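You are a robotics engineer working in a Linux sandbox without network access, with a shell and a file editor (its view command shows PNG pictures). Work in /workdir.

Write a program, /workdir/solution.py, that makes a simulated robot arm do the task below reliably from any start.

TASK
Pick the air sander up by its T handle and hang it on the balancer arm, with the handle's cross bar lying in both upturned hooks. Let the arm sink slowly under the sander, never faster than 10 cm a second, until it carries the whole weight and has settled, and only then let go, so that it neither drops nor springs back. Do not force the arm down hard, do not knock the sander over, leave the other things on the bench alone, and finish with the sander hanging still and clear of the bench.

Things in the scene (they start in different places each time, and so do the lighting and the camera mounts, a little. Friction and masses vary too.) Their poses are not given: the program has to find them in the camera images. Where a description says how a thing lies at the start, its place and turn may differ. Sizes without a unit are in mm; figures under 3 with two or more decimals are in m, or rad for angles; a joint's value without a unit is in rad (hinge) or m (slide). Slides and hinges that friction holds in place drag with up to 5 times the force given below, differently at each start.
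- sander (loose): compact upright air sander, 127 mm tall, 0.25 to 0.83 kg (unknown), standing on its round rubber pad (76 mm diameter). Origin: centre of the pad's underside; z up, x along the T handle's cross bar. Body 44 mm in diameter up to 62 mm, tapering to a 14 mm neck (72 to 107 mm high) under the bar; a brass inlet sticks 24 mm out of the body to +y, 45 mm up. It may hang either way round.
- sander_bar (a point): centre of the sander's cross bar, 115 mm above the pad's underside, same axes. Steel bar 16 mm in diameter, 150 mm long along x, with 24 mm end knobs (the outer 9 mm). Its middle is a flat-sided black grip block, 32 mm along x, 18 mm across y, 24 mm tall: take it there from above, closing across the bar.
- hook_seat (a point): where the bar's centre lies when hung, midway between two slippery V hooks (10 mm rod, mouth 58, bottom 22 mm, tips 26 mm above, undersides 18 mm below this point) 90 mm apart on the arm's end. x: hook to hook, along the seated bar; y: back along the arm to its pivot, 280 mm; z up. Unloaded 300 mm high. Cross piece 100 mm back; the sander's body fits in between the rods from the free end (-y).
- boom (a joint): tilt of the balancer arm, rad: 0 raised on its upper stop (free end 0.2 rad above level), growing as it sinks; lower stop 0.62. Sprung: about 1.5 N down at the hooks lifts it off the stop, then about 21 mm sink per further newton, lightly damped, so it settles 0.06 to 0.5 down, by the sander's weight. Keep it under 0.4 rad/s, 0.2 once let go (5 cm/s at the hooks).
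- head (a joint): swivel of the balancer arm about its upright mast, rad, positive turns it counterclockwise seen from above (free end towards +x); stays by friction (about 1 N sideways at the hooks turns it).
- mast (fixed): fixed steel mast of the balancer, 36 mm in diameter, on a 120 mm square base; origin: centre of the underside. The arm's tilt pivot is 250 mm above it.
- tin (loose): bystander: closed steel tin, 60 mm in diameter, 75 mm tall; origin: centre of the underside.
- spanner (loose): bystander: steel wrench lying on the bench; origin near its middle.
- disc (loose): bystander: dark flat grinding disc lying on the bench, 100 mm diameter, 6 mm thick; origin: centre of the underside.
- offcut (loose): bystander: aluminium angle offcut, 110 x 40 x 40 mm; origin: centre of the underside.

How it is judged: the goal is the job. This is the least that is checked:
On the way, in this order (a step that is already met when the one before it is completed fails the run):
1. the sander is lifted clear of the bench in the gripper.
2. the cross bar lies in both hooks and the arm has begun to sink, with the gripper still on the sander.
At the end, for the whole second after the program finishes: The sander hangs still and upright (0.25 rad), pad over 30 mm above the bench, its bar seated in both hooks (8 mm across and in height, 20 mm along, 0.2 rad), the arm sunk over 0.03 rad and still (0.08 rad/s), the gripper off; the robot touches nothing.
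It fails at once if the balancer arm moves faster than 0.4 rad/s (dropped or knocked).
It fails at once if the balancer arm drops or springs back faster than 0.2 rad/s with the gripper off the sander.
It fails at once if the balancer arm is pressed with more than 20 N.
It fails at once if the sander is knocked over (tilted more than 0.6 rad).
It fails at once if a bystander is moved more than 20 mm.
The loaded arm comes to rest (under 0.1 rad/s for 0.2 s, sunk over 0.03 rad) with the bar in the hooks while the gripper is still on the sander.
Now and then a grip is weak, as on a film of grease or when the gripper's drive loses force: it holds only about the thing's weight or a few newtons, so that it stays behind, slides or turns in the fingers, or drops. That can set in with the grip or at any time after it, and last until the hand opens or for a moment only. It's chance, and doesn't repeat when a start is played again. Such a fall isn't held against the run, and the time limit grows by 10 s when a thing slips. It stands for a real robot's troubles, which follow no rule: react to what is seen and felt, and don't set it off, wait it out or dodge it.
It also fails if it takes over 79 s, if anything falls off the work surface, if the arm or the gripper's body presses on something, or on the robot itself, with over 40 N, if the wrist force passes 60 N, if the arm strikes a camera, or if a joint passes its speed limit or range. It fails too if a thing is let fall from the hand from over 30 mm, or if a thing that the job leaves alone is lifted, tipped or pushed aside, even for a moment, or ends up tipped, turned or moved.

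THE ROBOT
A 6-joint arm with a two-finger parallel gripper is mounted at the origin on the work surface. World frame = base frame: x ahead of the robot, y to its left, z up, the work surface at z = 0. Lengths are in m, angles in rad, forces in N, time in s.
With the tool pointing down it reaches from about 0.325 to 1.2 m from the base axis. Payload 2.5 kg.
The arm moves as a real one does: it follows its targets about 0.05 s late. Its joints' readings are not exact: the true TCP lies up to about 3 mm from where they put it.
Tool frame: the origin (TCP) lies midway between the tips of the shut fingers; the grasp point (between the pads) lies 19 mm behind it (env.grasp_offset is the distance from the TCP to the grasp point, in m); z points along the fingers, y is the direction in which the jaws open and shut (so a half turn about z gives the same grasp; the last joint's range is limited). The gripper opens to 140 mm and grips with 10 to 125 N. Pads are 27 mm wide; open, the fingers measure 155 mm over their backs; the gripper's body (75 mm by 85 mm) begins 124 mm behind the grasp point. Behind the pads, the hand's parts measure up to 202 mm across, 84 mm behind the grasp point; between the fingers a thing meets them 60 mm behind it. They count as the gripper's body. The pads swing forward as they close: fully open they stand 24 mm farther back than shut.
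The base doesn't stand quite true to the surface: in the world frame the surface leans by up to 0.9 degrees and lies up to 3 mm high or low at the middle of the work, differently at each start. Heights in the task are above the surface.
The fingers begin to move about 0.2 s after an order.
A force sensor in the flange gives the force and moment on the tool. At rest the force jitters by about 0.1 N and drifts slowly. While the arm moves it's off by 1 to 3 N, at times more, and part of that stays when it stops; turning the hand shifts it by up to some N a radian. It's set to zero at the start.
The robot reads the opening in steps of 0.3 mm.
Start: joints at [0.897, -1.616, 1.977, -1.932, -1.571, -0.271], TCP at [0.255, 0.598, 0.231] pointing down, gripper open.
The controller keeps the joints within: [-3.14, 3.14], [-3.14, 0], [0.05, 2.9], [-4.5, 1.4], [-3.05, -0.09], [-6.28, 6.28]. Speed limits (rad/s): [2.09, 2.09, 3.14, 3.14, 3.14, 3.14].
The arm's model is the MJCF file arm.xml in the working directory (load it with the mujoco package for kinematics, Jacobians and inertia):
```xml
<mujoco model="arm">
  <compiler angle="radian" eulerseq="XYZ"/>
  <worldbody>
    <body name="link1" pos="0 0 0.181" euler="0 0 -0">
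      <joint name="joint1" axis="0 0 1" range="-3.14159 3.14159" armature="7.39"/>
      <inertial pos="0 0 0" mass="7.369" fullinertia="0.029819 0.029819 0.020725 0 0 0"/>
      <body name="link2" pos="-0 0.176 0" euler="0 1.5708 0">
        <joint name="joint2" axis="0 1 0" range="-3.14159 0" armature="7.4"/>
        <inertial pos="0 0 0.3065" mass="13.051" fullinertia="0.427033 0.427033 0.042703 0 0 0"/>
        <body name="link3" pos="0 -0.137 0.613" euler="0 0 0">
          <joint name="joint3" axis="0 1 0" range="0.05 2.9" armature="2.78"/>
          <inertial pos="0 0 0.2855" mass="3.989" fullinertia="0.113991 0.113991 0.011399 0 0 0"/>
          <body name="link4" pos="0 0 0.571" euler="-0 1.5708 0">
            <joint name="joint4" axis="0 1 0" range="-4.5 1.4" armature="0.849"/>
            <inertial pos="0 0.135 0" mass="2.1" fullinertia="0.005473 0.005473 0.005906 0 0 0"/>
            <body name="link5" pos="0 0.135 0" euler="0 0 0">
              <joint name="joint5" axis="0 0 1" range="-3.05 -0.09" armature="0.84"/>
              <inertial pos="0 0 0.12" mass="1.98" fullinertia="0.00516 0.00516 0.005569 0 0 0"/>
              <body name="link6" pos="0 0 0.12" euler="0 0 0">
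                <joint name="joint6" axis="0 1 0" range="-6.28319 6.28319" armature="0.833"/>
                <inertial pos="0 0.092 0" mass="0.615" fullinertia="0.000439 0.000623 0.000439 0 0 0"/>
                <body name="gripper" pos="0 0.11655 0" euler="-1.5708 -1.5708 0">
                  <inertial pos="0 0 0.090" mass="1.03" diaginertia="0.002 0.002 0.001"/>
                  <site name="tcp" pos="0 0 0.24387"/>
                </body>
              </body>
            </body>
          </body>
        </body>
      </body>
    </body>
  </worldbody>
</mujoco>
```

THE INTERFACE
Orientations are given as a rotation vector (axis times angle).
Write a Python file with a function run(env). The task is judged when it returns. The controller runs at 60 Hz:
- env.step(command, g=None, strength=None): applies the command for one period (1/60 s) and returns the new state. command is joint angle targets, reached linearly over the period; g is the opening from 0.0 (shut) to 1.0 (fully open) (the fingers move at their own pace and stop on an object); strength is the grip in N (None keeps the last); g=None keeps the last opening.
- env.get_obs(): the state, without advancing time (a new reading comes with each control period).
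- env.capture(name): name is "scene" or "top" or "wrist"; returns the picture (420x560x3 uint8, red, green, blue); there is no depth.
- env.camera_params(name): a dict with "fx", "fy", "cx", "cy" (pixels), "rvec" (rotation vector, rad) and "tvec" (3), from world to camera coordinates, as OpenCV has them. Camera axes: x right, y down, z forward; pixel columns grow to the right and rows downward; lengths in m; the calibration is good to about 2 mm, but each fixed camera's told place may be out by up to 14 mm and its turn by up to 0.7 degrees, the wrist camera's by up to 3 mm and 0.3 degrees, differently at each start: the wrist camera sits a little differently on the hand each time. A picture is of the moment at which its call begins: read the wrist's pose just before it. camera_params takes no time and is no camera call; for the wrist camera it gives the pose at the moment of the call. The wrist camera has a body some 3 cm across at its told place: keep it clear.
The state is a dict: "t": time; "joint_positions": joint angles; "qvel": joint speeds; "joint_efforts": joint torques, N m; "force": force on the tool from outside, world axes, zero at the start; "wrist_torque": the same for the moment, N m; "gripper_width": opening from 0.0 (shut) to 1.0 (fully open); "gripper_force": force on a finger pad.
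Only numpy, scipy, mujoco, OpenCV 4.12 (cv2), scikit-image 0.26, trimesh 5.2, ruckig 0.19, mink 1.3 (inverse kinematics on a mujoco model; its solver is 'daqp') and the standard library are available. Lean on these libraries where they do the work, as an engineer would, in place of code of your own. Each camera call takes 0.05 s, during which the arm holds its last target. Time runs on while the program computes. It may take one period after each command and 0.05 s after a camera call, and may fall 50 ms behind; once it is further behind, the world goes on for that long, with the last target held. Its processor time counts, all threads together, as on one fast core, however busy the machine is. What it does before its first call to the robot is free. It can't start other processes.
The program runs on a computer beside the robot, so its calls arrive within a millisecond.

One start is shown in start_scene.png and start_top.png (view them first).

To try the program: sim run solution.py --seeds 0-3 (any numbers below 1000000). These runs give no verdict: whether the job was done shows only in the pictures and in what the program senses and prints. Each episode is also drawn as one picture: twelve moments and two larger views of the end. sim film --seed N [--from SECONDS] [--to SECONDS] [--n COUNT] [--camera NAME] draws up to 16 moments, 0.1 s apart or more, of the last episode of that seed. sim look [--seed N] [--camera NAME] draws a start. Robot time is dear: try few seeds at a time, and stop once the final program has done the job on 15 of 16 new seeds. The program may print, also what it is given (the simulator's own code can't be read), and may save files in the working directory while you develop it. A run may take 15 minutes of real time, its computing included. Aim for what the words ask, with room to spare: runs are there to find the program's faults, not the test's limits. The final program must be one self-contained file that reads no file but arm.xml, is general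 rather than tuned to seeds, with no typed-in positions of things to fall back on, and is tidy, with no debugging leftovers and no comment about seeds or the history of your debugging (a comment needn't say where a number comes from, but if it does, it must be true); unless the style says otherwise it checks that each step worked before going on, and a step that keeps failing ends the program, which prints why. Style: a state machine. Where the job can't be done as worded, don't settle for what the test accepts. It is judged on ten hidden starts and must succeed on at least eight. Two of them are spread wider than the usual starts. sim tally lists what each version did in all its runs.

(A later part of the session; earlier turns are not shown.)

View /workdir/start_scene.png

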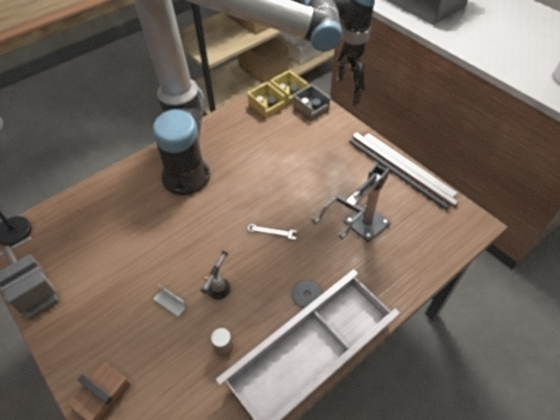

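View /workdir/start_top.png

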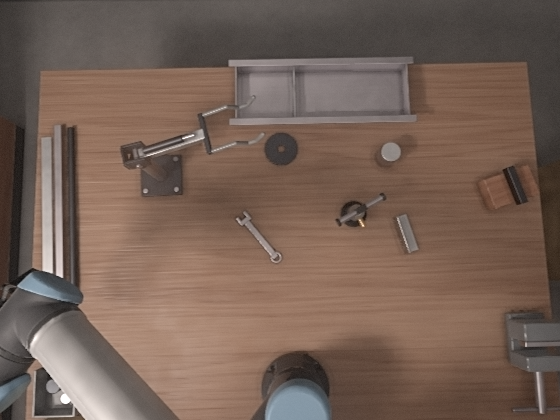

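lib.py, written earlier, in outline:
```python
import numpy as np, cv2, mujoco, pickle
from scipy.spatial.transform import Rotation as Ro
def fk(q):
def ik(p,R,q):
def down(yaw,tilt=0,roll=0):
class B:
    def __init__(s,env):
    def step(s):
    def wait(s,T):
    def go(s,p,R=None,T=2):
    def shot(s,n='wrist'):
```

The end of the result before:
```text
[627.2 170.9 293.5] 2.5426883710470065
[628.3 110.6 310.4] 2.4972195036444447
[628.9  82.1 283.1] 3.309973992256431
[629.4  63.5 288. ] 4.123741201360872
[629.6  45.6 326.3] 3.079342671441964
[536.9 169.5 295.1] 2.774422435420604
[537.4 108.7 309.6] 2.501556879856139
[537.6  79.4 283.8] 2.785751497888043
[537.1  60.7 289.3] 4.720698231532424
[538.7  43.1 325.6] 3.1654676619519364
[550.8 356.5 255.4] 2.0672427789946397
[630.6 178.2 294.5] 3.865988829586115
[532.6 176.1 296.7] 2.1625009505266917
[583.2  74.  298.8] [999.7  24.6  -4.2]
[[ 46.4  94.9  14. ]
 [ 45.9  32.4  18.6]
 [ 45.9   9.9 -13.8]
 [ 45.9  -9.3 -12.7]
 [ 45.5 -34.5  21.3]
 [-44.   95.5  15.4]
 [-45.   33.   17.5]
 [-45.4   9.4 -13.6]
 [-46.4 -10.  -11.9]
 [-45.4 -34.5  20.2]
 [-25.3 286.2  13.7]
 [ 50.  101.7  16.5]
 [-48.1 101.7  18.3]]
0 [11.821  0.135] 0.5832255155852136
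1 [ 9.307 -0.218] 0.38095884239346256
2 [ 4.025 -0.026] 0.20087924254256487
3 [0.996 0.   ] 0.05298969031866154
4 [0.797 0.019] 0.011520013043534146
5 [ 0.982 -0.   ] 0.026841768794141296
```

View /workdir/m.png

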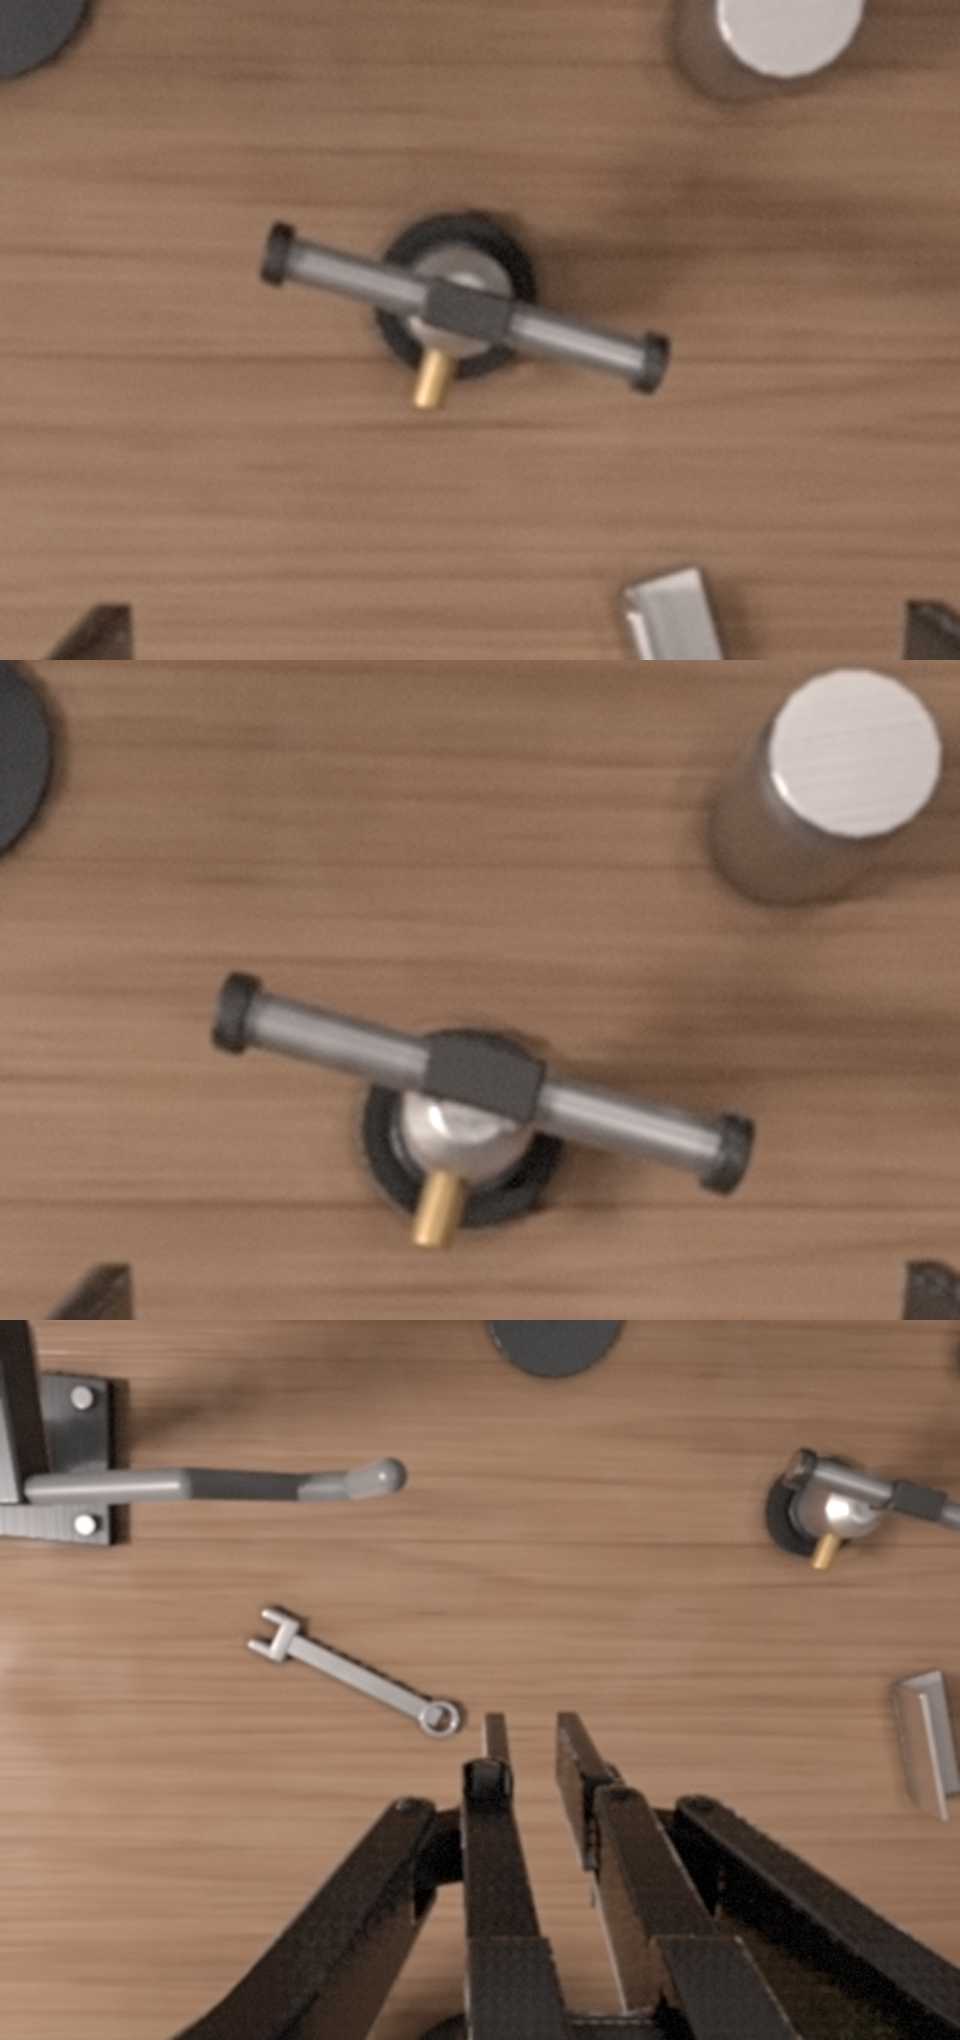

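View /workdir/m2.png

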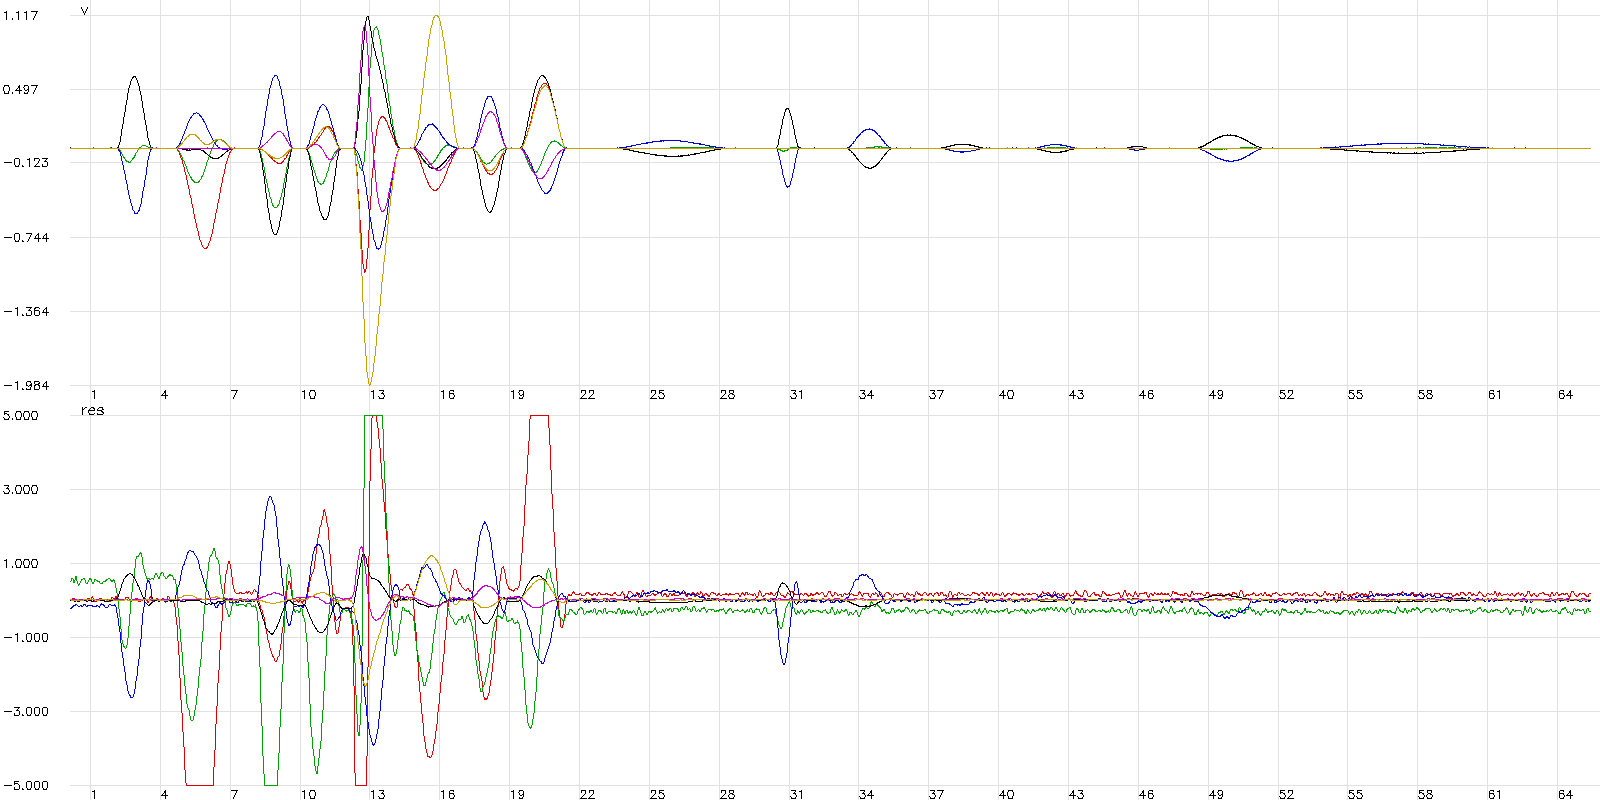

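```bash
cd /workdir; cat > vis.py <<'E'
# ---------------------------------------------------------------- shapes

def pose(position, rotation=None):
    T = np.eye(4)
    T[:3, 3] = position
    if rotation is not None:
        T[:3, :3] = rotation
    return T


def turn(axis, angle):
    return Rotation.from_euler(axis, angle).as_matrix()


def apply(T, points):
    return np.asarray(points) @ T[:3, :3].T + T[:3, 3]


def heading(T):
    return np.arctan2(T[1, 0], T[0, 0])


def wrap(angle):
    return (angle + np.pi) % (2 * np.pi) - np.pi


def cylinder(a, b, radius):
    """Corner points (m) of a cylinder given in mm."""
    a, b = np.array(a, float), np.array(b, float)
    phi = np.linspace(0, 2 * np.pi, 24, endpoint=False)
    ring = radius * np.c_[np.cos(phi), np.sin(phi)] @ null_space([b - a]).T
    return np.vstack([a + ring, b + ring]) / 1000


def rod(a, b, radius):
    """Corner points (m) of a round-ended rod given in mm."""
    ball = trimesh.creation.icosphere(2, radius).vertices
    return np.vstack([ball + a, ball + b]) / 1000


def box(xs, ys, zs):
    """Corner points (m) of a box given in mm."""
    return np.array(list(itertools.product(xs, ys, zs))) / 1000


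def line(a, b, count):
    return np.linspace(a, b, count) / 1000


def circle(radius, z, count):
    phi = np.linspace(0, 2 * np.pi, count, endpoint=False)
    return np.c_[radius * np.cos(phi), radius * np.sin(phi), np.full(count, z)] / 1000


@dataclass
class Shape:
    """A thing as the cameras see it, in its own frame."""
    parts: list        # convex parts whose outline is matched to edges
    covers: list       # convex parts that only hide outline
    probes: list       # (points, weight of greyness, weight of darkness) for the search
    height: float      # of the frame above the bench
    pitch: float       # of the frame about its x axis

    def placed(self, x, y, yaw):
        return pose([x, y, self.height], turn("z", yaw) @ turn("x", self.pitch))


def sander_shape():
    """Origin at the centre of the cross bar."""
    parts = [cylinder((-66, 0, 0), (66, 0, 0), 8), cylinder((66, 0, 0), (75, 0, 0), 12),
             cylinder((-66, 0, 0), (-75, 0, 0), 12), box((-16, 16), (-9, 9), (-12, 12)),
             cylinder((0, 0, -115), (0, 0, -105), 38)]
    covers = [cylinder((0, 0, -105), (0, 0, -48), 23), cylinder((0, -48, -70), (0, 48, -70), 8)]
    probes = [(circle(30, -107, 12), 0.3, 0.7), (circle(54, -115, 16), -0.3, -0.7)]
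    for s in (-1, 1):
        flanks = [line((50 * s, y, 0), (80 * s, y, 0), 4) for y in (-21, 21)]
        probes += [(line((25 * s, 0, 0), (70 * s, 0, 0), 7), 0.5, 0),
                   (np.vstack(flanks + [line((88 * s, -5, 0), (88 * s, 5, 0), 3)]), -0.5, 0)]
    return Shape(parts, covers, probes, BAR_HEIGHT, 0.0)


def fork_shape():
    """The two hooks and their cross piece on the raised arm; origin at the hook seat."""
    bends = [(100, 15), (34, 20), (11, -13), (-11, -13), (-34, 21)]
    parts = [box((-51, 51), (95, 105), (5, 22))]
    covers = [box((-18, 18), (104, 300), (-10, 40))]
    probes = [(line((-40, 100, 15), (40, 100, 15), 7), 0.4, 0.2),
              (line((-28, 80, 15), (28, 80, 15), 5), -0.4, -0.2),
              (line((0, 115, 15), (0, 290, 15), 10), 0.5, 0),
              (np.vstack([line((x, 125, 15), (x, 200, 15), 4) for x in (-35, 35)]), -0.3, 0)]
    for x in (-45, 45):
        spine = [(x, y, z) for y, z in bends]
        parts += [rod(a, b, 5) for a, b in zip(spine, spine[1:])]
        centre = np.vstack([line(a, b, n)[1:] for a, b, n in zip(spine, spine[1:], (7, 3, 3, 4))])
        beside = np.vstack([centre + [0.014, 0, 0], centre - [0.014, 0, 0]])
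        probes += [(centre, 1, 0), (beside, -0.9, 0), (line((x, -48, 21), (x, -54, 21), 2), -0.1, 0)]
    return Shape(parts, covers, probes, SEAT_HEIGHT, -BOOM_RAISE)


# ---------------------------------------------------------------- vision

def sample(image, pixels):
    """Bilinear look-up of a two-dimensional array of pixel positions."""
    return cv2.remap(image, pixels.astype(np.float32), None, cv2.INTER_LINEAR,
                     borderMode=cv2.BORDER_REPLICATE)


class View:
    """A picture with its camera, reduced to how each pixel differs from the wooden bench."""

    def __init__(self, picture, camera, hidden=None):
        self.focal = np.array([camera["fx"], camera["fy"]])
        self.centre = np.array([camera["cx"], camera["cy"]])
        self.to_camera = pose(camera["tvec"], Rotation.from_rotvec(camera["rvec"]).as_matrix())
        rgb = cv2.GaussianBlur(picture.astype(np.float32), (0, 0), 0.7)
        bright = rgb.sum(2) + 20
        warmth = (rgb[..., 0] - rgb[..., 2]) / bright
        wood = np.percentile(warmth[::4, ::4], 75)
        wood_bright = np.median(bright[::4, ::4][warmth[::4, ::4] > 0.8 * wood])
        self.grey = np.clip((0.85 - warmth / wood) / 0.55, 0, 1).astype(np.float32)
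        self.dark = np.clip((0.8 - bright / wood_bright) / 0.35, 0, 1).astype(np.float32)
        self.shade = np.log(bright)
        self.usable = np.zeros_like(self.grey)
        self.usable[6:-6, 6:-6] = 1
        for corners in hidden or []:
            cv2.fillConvexPoly(self.usable, cv2.convexHull(self.project(corners).astype(np.int32)), 0)

    def project(self, points, shift=(0, 0, 0)):
        p = apply(self.to_camera, points) + shift
        return p[..., :2] / p[..., 2:] * self.focal + self.centre


def match_scores(view, shape, centre, reach, cell, yaws):
    """How well the shape's probes fit, at each yaw, over a square grid of places."""
    count = int(reach / cell)
    pad = int(max(np.hypot(*p[:, :2].T).max() for p, _, _ in shape.probes) / cell) + 3
    ticks = np.arange(-count - pad, count + pad + 1) * cell
    xs, ys = np.meshgrid(centre[0] + ticks, centre[1] + ticks, indexing="ij")
    size = 2 * count + 1
    scores = np.zeros((len(yaws), size, size), np.float32)

    @functools.cache
    def pixels_at(level):
        return view.project(np.dstack([xs, ys, np.full_like(xs, level / 100)]))

    for points, w_grey, w_dark in shape.probes:
        image = (w_grey * view.grey + w_dark * view.dark) * view.usable / len(points)
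        levels = np.round(apply(shape.placed(0, 0, 0), points)[:, 2] * 100)
        layers = {level: sample(image, pixels_at(level)) for level in set(levels)}
        for score, yaw in zip(scores, yaws):
            cells = np.round(apply(shape.placed(0, 0, yaw), points)[:, :2] / cell).astype(int) + pad
            for (i, j), level in zip(cells, levels):
                score += layers[level][i:i + size, j:j + size]
    return scores


def best_places(scores, shape, centre, cell, yaws, count=1):
    """The poses at the highest separate peaks of match_scores."""
    peaks = peak_local_max(scores.max(0), min_distance=int(0.05 / cell), num_peaks=count,
                           exclude_border=False)
    return [shape.placed(*(centre[:2] + (peak - scores.shape[1] // 2) * cell),
                         yaws[scores[:, peak[0], peak[1]].argmax()]) for peak in peaks]


def survey(top, scene, shape, yaws):
    """Likely poses anywhere on the bench. The second camera only confirms, as the two disagree by centimetres."""
    cell, centre = 0.005, np.array([WORK_REACH, 0.0])
    first, second = (match_scores(view, shape, centre, WORK_REACH, cell, yaws) for view in (top, scene))
    scores = first + 0.6 * maximum_filter(second, (3, 13, 13))
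    return best_places(scores, shape, centre, cell, yaws, 3)


def search_near(view, shape, guess, yaw_range):
    cell, yaws = 0.002, heading(guess) + np.arange(-yaw_range, yaw_range, 0.04)
    scores = match_scores(view, shape, guess[:3, 3], 0.05, cell, yaws)
    return best_places(scores, shape, guess[:3, 3], cell, yaws)[0]


def outline(view, shape, T, shift):
    """Points on the shape's visible outline, in its own frame, and their outward normals in the picture."""
    hulls = []
    for corners in shape.parts + shape.covers:
        pixels = view.project(apply(T, corners), shift)
        order = ConvexHull(pixels).vertices
        hulls.append((corners[order], pixels[order]))
    taken = (view.usable == 0).astype(np.uint8)
    for _, pixels in hulls:
        cv2.fillConvexPoly(taken, np.round(pixels * 16).astype(np.int32), 1, shift=4)
    points, normals = [], []
    for corners, pixels in hulls[:len(shape.parts)]:
        sides = np.roll(pixels, -1, 0) - pixels
        lengths = np.hypot(*sides.T)
        ends = np.cumsum(lengths)
        along = np.arange(1, ends[-1], 3.0)
        k = np.searchsorted(ends, along)
        back = ((ends[k] - along) / lengths[k])[:, None]
        points.append(corners[k] * back + corners[(k + 1) % len(corners)] * (1 - back))
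        normals.append(sides[k][:, ::-1] * [1, -1] / lengths[k, None])
    points, normals = np.vstack(points), np.vstack(normals)
    outside = view.project(apply(T, points), shift)[:, None] + normals[:, None] * [[2.5], [5]]
    free = sample(taken, outside).max(1) == 0
    return points[free], normals[free]


def edge_offsets(view, pixels, normals, reach):
    """Distance along each normal to the best edge within reach, and that edge's strength."""
    steps = np.arange(-reach - 0.75, reach + 0.76, 0.25)
    track = pixels[:, None] + normals[:, None] * steps[:, None]
    grey, shade = sample(view.grey, track), sample(view.shade, track)
    strength = np.maximum(grey[:, :-6] - grey[:, 6:], 0) + np.abs(shade[:, :-6] - shade[:, 6:])
    return steps[3:-3][strength.argmax(1)], strength.max(1)


def fit_edges(views, shape, model, spread, reaches=(6, 4, 3, 2.5)):
    """Fit model(parameters) -> (pose, camera shift) to the edges in the views.

    The parameters start at zero and are held loosely to it by their spread.
    Returns them and the share of the outline that lies on an edge.
    """
    spread = np.array(spread)
    x = np.zeros(len(spread))
    for reach in reaches:
        T, shift = model(x * spread)
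        found, total = [], 0
        for view in views:
            points, normals = outline(view, shape, T, shift)
            if len(points) == 0:
                continue
            pixels = view.project(apply(T, points), shift)
            offsets, strength = edge_offsets(view, pixels, normals, reach)
            good = strength > 0.12
            found.append((view, points[good], normals[good], ((pixels * normals).sum(1) + offsets)[good]))
            total += len(points)
        if total < 20:
            return x * spread, 0.0

        def misfit(x):
            T, shift = model(x * spread)
            return np.concatenate([(view.project(apply(T, points), shift) * normals).sum(1) - aim
                                   for view, points, normals, aim in found] + [x])

        result = least_squares(misfit, x, loss="soft_l1", f_scale=0.7, max_nfev=8)
        x = result.x
    return x * spread, np.sum(np.abs(result.fun[:-len(x)]) < 1.5) / total


def nudged(T, x):
    """The pose moved by x[:3] and turned by x[3:6], both along its own axes."""
    return T @ pose(x[:3], Rotation.from_rotvec(x[3:6]).as_matrix())

E
cat > head.py <<'E'
import functools
import itertools
from dataclasses import dataclass
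import cv2, numpy as np, trimesh
from scipy.linalg import null_space
from scipy.ndimage import maximum_filter
from scipy.optimize import least_squares
from scipy.spatial import ConvexHull
from scipy.spatial.transform import Rotation
from skimage.feature import peak_local_max
BAR_HEIGHT=.115;SEAT_HEIGHT=.3;BOOM_RAISE=.2;WORK_REACH=.6
E
cat > t1.py <<'E'
exec(open('head.py').read()+open('vis.py').read())
import pickle,time
from lib import fk
np.set_printoptions(precision=4,suppress=True)
L,S=pickle.load(open('d/p1.pkl','rb'))
SA,FO=sander_shape(),fork_shape()
V=[View(s[2],s[1]) for s in S]
for v,s in zip(V[2:],S[2:]):
    p,R=fk(s[3]); print(np.linalg.inv(v.to_camera@pose(p,R))[:3,3]); v.usable[235:]=0
t=time.time()
cs=survey(V[0],V[1],SA,np.arange(0,np.pi,.13));cf=survey(V[0],V[1],FO,np.arange(-np.pi,np.pi,.06));print(time.time()-t)
for c in cs+cf: print(c[:3,3],heading(c))
def draw(v,im,sh,T,shift,k=3):
    im=cv2.resize(im[...,::-1],None,fx=k,fy=k,interpolation=cv2.INTER_CUBIC)
    p,n=outline(v,sh,T,shift);u=(v.project(apply(T,p),shift)+.5)*k-.5
    for a in u: cv2.circle(im,tuple(np.round(a).astype(int)),1,(0,255,0),-1)
    c=np.clip(u.mean(0).astype(int),[330,220],[560*k-330,420*k-220]);return im[c[1]-220:c[1]+220,c[0]-330:c[0]+330]
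t=time.time();F0=search_near(V[2],FO,cf[0],.25);print(F0[:3,3],heading(F0),time.time()-t)
mod=lambda x:(nudged(F0,x),[x[6],x[7],0])
x,q=fit_edges(V[2:6],FO,mod,[.01]*3+[.02,.02,.1,.003,.003]);print(x,q,time.time()-t);F,sh=mod(x);print(F[:3,3],heading(F))
ims=[draw(V[i],S[i][2],FO,F,sh) for i in range(2,6)]
for i in range(2,6): print(fit_edges([V[i]],FO,lambda x:(nudged(F,x),sh),[.01]*3+[.002,.002,.1]))
S0=search_near(V[6],SA,cs[0],.4)
x,q=fit_edges(V[6:8],SA,lambda x:(nudged(S0,x),sh),[.01]*3+[.02,.02,.1]);print(x,q);T=nudged(S0,x);print(T[:3,3],heading(T))
ims+=[draw(V[i],S[i][2],SA,T,sh) for i in (6,7)]
cv2.imwrite('m.png',np.vstack([np.hstack(ims[i:i+2]) for i in (0,2,4)]))
ims=[]
for i in range(1,13):
    im=cv2.imread(f'pics/look_{i}.png');v=View(im[...,::-1],S[0][1])
    for shp,yaws in((SA,np.arange(0,np.pi,.13)),(FO,np.arange(-np.pi,np.pi,.06))):
        c=np.array([.6,0]);sc=match_scores(v,shp,c,.6,.005,yaws);P=best_places(sc,shp,c,.005,yaws,3)
        print(i,[round(float(sc.max(0)[tuple(np.round((p[:2,3]-c)/.005).astype(int)+sc.shape[1]//2)]),2) for p in P],P[0][:2,3],round(heading(P[0]),2))
        for pts in shp.parts:
            for a in v.project(apply(P[0],pts[::7])): im[int(a[1]+.5),int(a[0]+.5)]=(0,255,0)
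    ims.append(im[80:300])
cv2.imwrite('m2.png',np.vstack([np.hstack(ims[i:i+3]) for i in range(0,12,3)]))
E
python t1.py
```

View /workdir/m.png

View /workdir/m2.png

```text
[ 0.0725 -0.0174 -0.2242]
[ 0.0725 -0.0173 -0.2243]
[ 0.0725 -0.0174 -0.2243]
[ 0.0725 -0.0174 -0.2243]
[ 0.0725 -0.0174 -0.2242]
[ 0.0725 -0.0173 -0.2243]
[ 0.0725 -0.0174 -0.2243]
2.081102132797241
[ 0.55  -0.24   0.115] 1.2999999999999998
[0.56  0.33  0.115] 2.21
[0.415 0.115 0.115] 1.04
[0.595 0.08  0.3  ] -0.021592653589790345
[0.515 0.155 0.3  ] -0.38159265358979066
[0.505 0.08  0.3  ] -0.021592653589790345
[0.581 0.074 0.3  ] 0.008407346410209682 0.08929657936096191
[ 0.0037  0.0023  0.0025 -0.0176 -0.0014  0.0119  0.      0.0032] 0.7247329498767461 0.17618131637573242
[0.5847 0.0768 0.302 ] 0.02034483521885296
(array([-0.0002,  0.0003, -0.0006,  0.0003, -0.0001, -0.0014]), np.float64(0.8504983388704319))
(array([ 0.0006, -0.0004, -0.0001,  0.0014, -0.0002,  0.008 ]), np.float64(0.7553516819571865))
(array([ 0.0012,  0.0002, -0.0014,  0.0008, -0.0037,  0.0058]), np.float64(0.5536912751677853))
(array([-0.0001,  0.0002, -0.0002,  0.0007,  0.0006, -0.0035]), np.float64(0.8213058419243986))
[ 0.0004 -0.0062 -0.0088  0.0144 -0.0091 -0.0118] 0.6044776119402985
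[ 0.5461 -0.2433  0.1062] 1.2881403660340995
1 [1.48, 0.98, 0.97] [ 0.55 -0.24] 1.3
1 [2.5, 1.51, 1.22] [0.595 0.08 ] -0.02
2 [1.46, 0.99, 0.94] [ 0.625 -0.115] 0.78
2 [2.08, 1.43, 1.25] [0.56 0.07] -0.02
3 [1.4, 1.03, 0.96] [ 0.48  -0.115] 0.91
3 [2.36, 1.26, 1.22] [0.545 0.14 ] -0.08
4 [1.3, 1.17, 1.03] [ 0.495 -0.3  ] 1.17
4 [2.21, 1.33, 1.3] [0.61 0.02] -0.2
5 [1.37, 1.04, 1.02] [ 0.435 -0.135] 1.3
5 [1.95, 1.19, 1.19] [0.58  0.055] -0.02
6 [1.4, 1.01, 0.96] [ 0.57 -0.3 ] 2.34
6 [2.2, 1.21, 1.14] [0.525 0.095] -0.2
7 [1.31, 1.02, 0.98] [ 0.49  -0.165] 2.6
7 [2.03, 1.2, 1.18] [0.6  0.14] 0.16
8 [1.5, 0.95, 0.94] [ 0.555 -0.33 ] 0.39
8 [2.3, 1.34, 1.03] [0.475 0.2  ] -0.14
9 [1.49, 0.98, 0.92] [ 0.495 -0.145] 0.78
9 [2.44, 1.42, 1.13] [0.525 0.145] 0.16
10 [1.39, 1.11, 1.0] [ 0.475 -0.15 ] 2.99
10 [1.79, 1.08, 1.07] [0.53  0.035] 0.16
11 [1.51, 0.98, 0.92] [ 0.44 -0.21] 0.52
11 [2.07, 1.13, 1.02] [0.545 0.09 ] -0.08
12 [1.56, 1.05, 0.92] [ 0.56  -0.305] 1.04
12 [2.03, 1.26, 1.09] [0.51  0.055] -0.26
```

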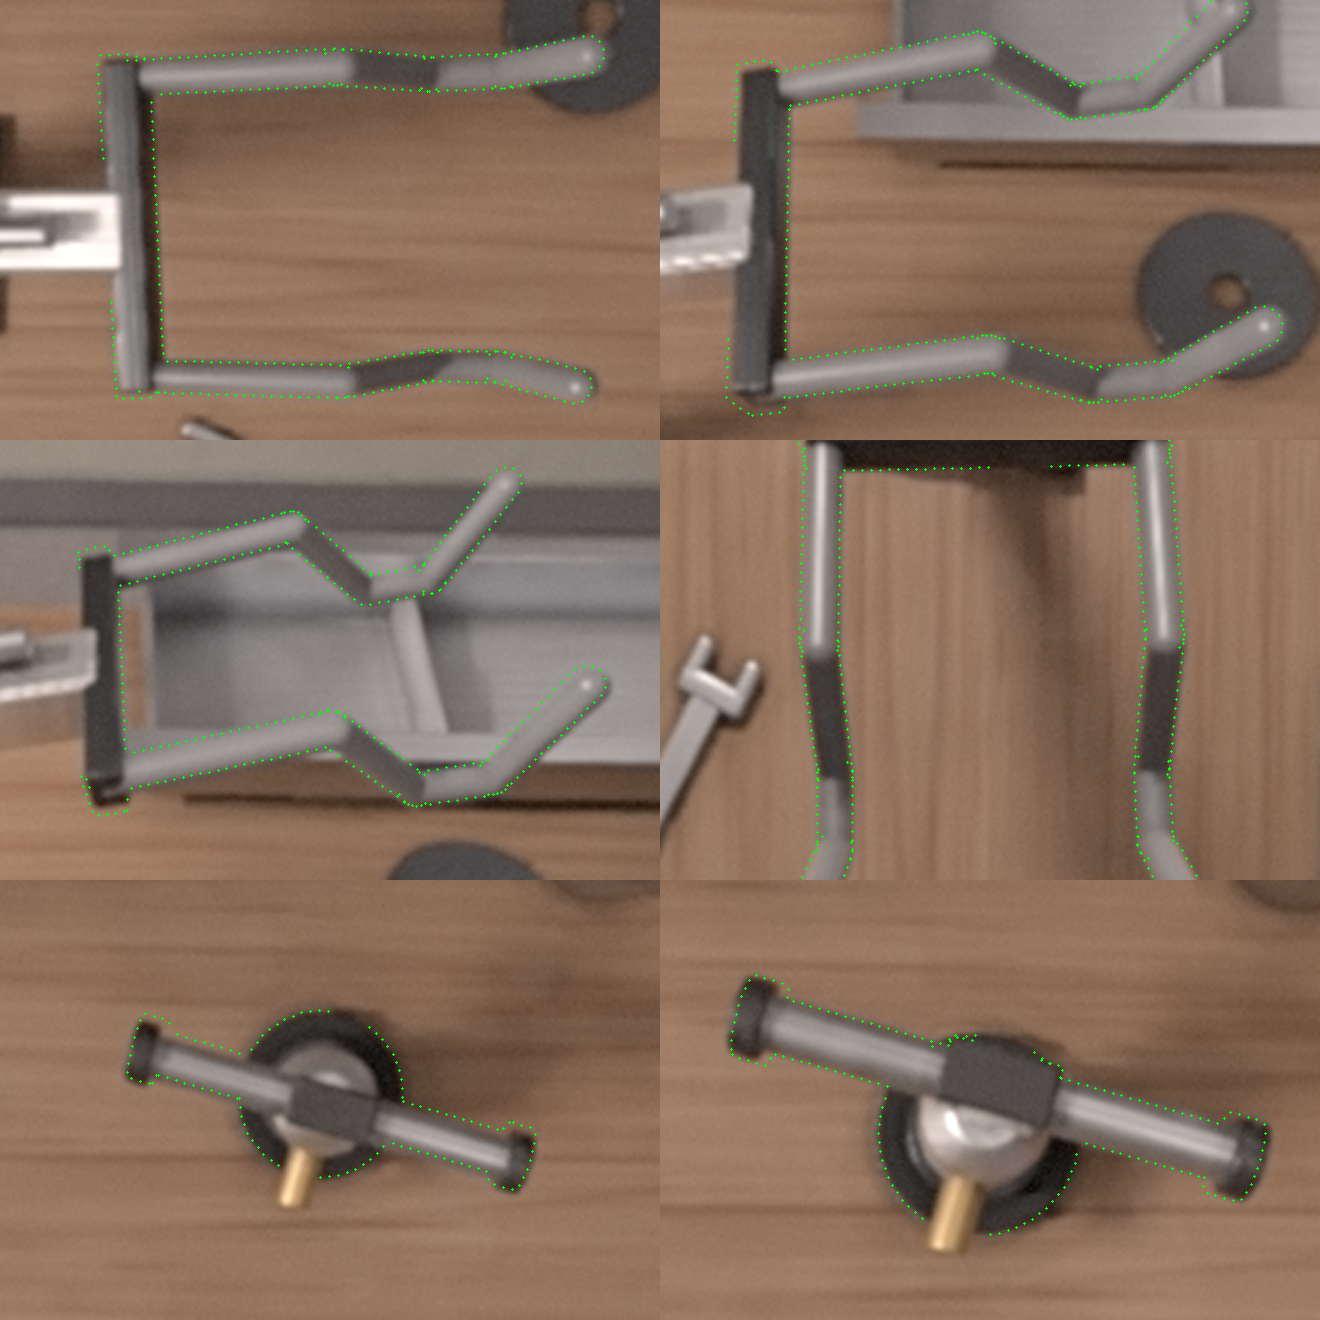

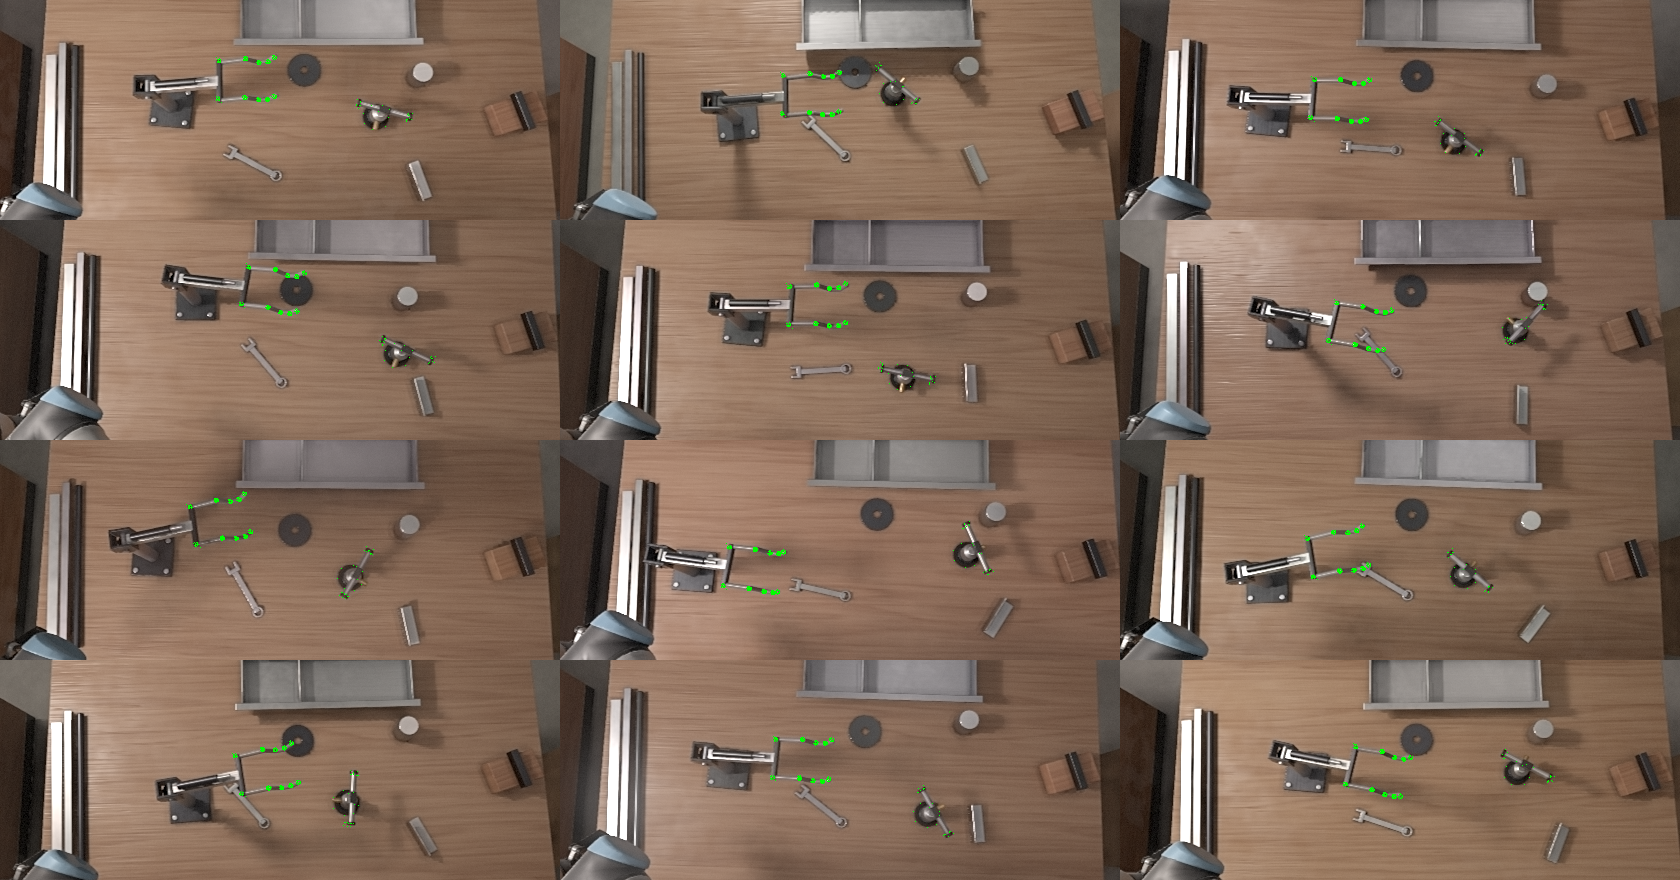

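```bash
cd /workdir; cat > t2.py <<'E'
exec(open('t1.py').read().split("t=time.time()")[0])
import mujoco
from lib import m,d
g=lambda k:np.array([l[k] for l in L])
Q=g('joint_positions');T=g('joint_efforts');t=g('t');Vv=g('qvel')
from scipy.ndimage import maximum_filter1d
still=maximum_filter1d(np.abs(np.diff(g('p'),axis=0,prepend=g('p')[:1])).max(1),30,origin=14)<1e-9
from scipy.ndimage import label
lab,n=label(still);D=[(Q[lab==i].mean(0),T[lab==i].mean(0),(lab==i).sum()) for i in range(1,n+1) if (lab==i).sum()>8]
m0=m.body_mass[-1];ip=m.body_ipos[-1].copy()
def res(x):
    m.opt.gravity[:]=[x[0]*9.81,x[1]*9.81,-9.81];m.body_mass[-1]=m0+x[2];m.body_ipos[-1]=ip+x[3:6];mujoco.mj_setConst(m,d);o=[]
    for q,tau,n in D:
        d.qpos[:]=q+np.r_[0,x[6:11]];d.qvel[:]=0;mujoco.mj_forward(m,d);o.append((d.qfrc_bias-tau)*np.sqrt(n/60))
    return np.concatenate(o+[x[6:]*1.])
r=least_squares(res,np.zeros(11));print(len(D),r.x,r.fun[:-5].reshape(-1,6).std(0))
r=least_squares(lambda x:res(np.r_[x,np.zeros(9)]),np.zeros(2));print(r.x,r.fun[:-5].reshape(-1,6).std(0))
sh=[0,.0032,0];S0=SA.placed(.5461,-.2433,1.288)
for vs in (V[6:7],V[7:8],V[6:8]):
  for z in (-.01,0,.005):
    x,q=fit_edges(vs,SA,lambda x:(nudged(S0@pose([0,0,z]),x),sh),[.01]*3+[.02,.02,.1],(6,4,3,2.5,2.5,2.5));print(x+[0,0,z,0,0,0],q)
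Tt=nudged(S0@pose([0,0,z]),x);ims=[]
for i in (6,7):
    k=6;v=V[i];im=cv2.resize(S[i][2][...,::-1],None,fx=k,fy=k,interpolation=cv2.INTER_CUBIC);im=np.clip(im*1.5,0,255).astype(np.uint8)
    p,n=outline(v,SA,Tt,sh);px=v.project(apply(Tt,p),sh);o,s=edge_offsets(v,px,n,2.5)
    for a,b in zip(px,px+n*o[:,None]):
        cv2.circle(im,tuple(np.round((a+.5)*k-.5).astype(int)),2,(0,255,0),-1);cv2.circle(im,tuple(np.round((b+.5)*k-.5).astype(int)),2,(0,0,255),-1)
    c=(px.mean(0)*k).astype(int);ims.append(im[c[1]-330:c[1]+330,c[0]-650:c[0]+650])
cv2.imwrite('m.png',np.vstack(ims))
E
python t2.py
```

View /workdir/m.png

```text
[ 0.0725 -0.0174 -0.2242]
[ 0.0725 -0.0173 -0.2243]
[ 0.0725 -0.0174 -0.2243]
[ 0.0725 -0.0174 -0.2243]
[ 0.0725 -0.0174 -0.2242]
[ 0.0725 -0.0173 -0.2243]
[ 0.0725 -0.0174 -0.2243]
12 [-0.0004  0.0086 -0.0052 -0.0005  0.0003 -0.0538  0.0004  0.0003 -0.0026
  0.0001 -0.    ] [0.0043 0.0027 0.0022 0.0037 0.0034 0.0029]
[-0.0003  0.0086] [0.0043 0.0055 0.0126 0.0051 0.0035 0.0029]
[ 0.0003  0.0021 -0.0191  0.0123 -0.0038 -0.001 ] 0.6548672566371682
[ 0.0003  0.0019 -0.0194  0.0139 -0.0041 -0.0038] 0.6306306306306306
[ 0.0003  0.002  -0.0187  0.0127 -0.0042 -0.0046] 0.6106194690265486
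[ 0.0003 -0.0006 -0.0102  0.009  -0.0081  0.0027] 0.6470588235294118
[ 0.0002 -0.0005 -0.0101  0.01   -0.0077  0.0029] 0.6451612903225806
[ 0.0002 -0.0005 -0.0103  0.0105 -0.0074  0.0035] 0.6708860759493671
[ 0.      0.     -0.0087  0.013  -0.0098  0.0005] 0.6133828996282528
[-0.      0.     -0.0086  0.0136 -0.0094  0.0017] 0.6259259259259259
[ 0.      0.     -0.0085  0.0139 -0.01    0.001 ] 0.5814814814814815
```

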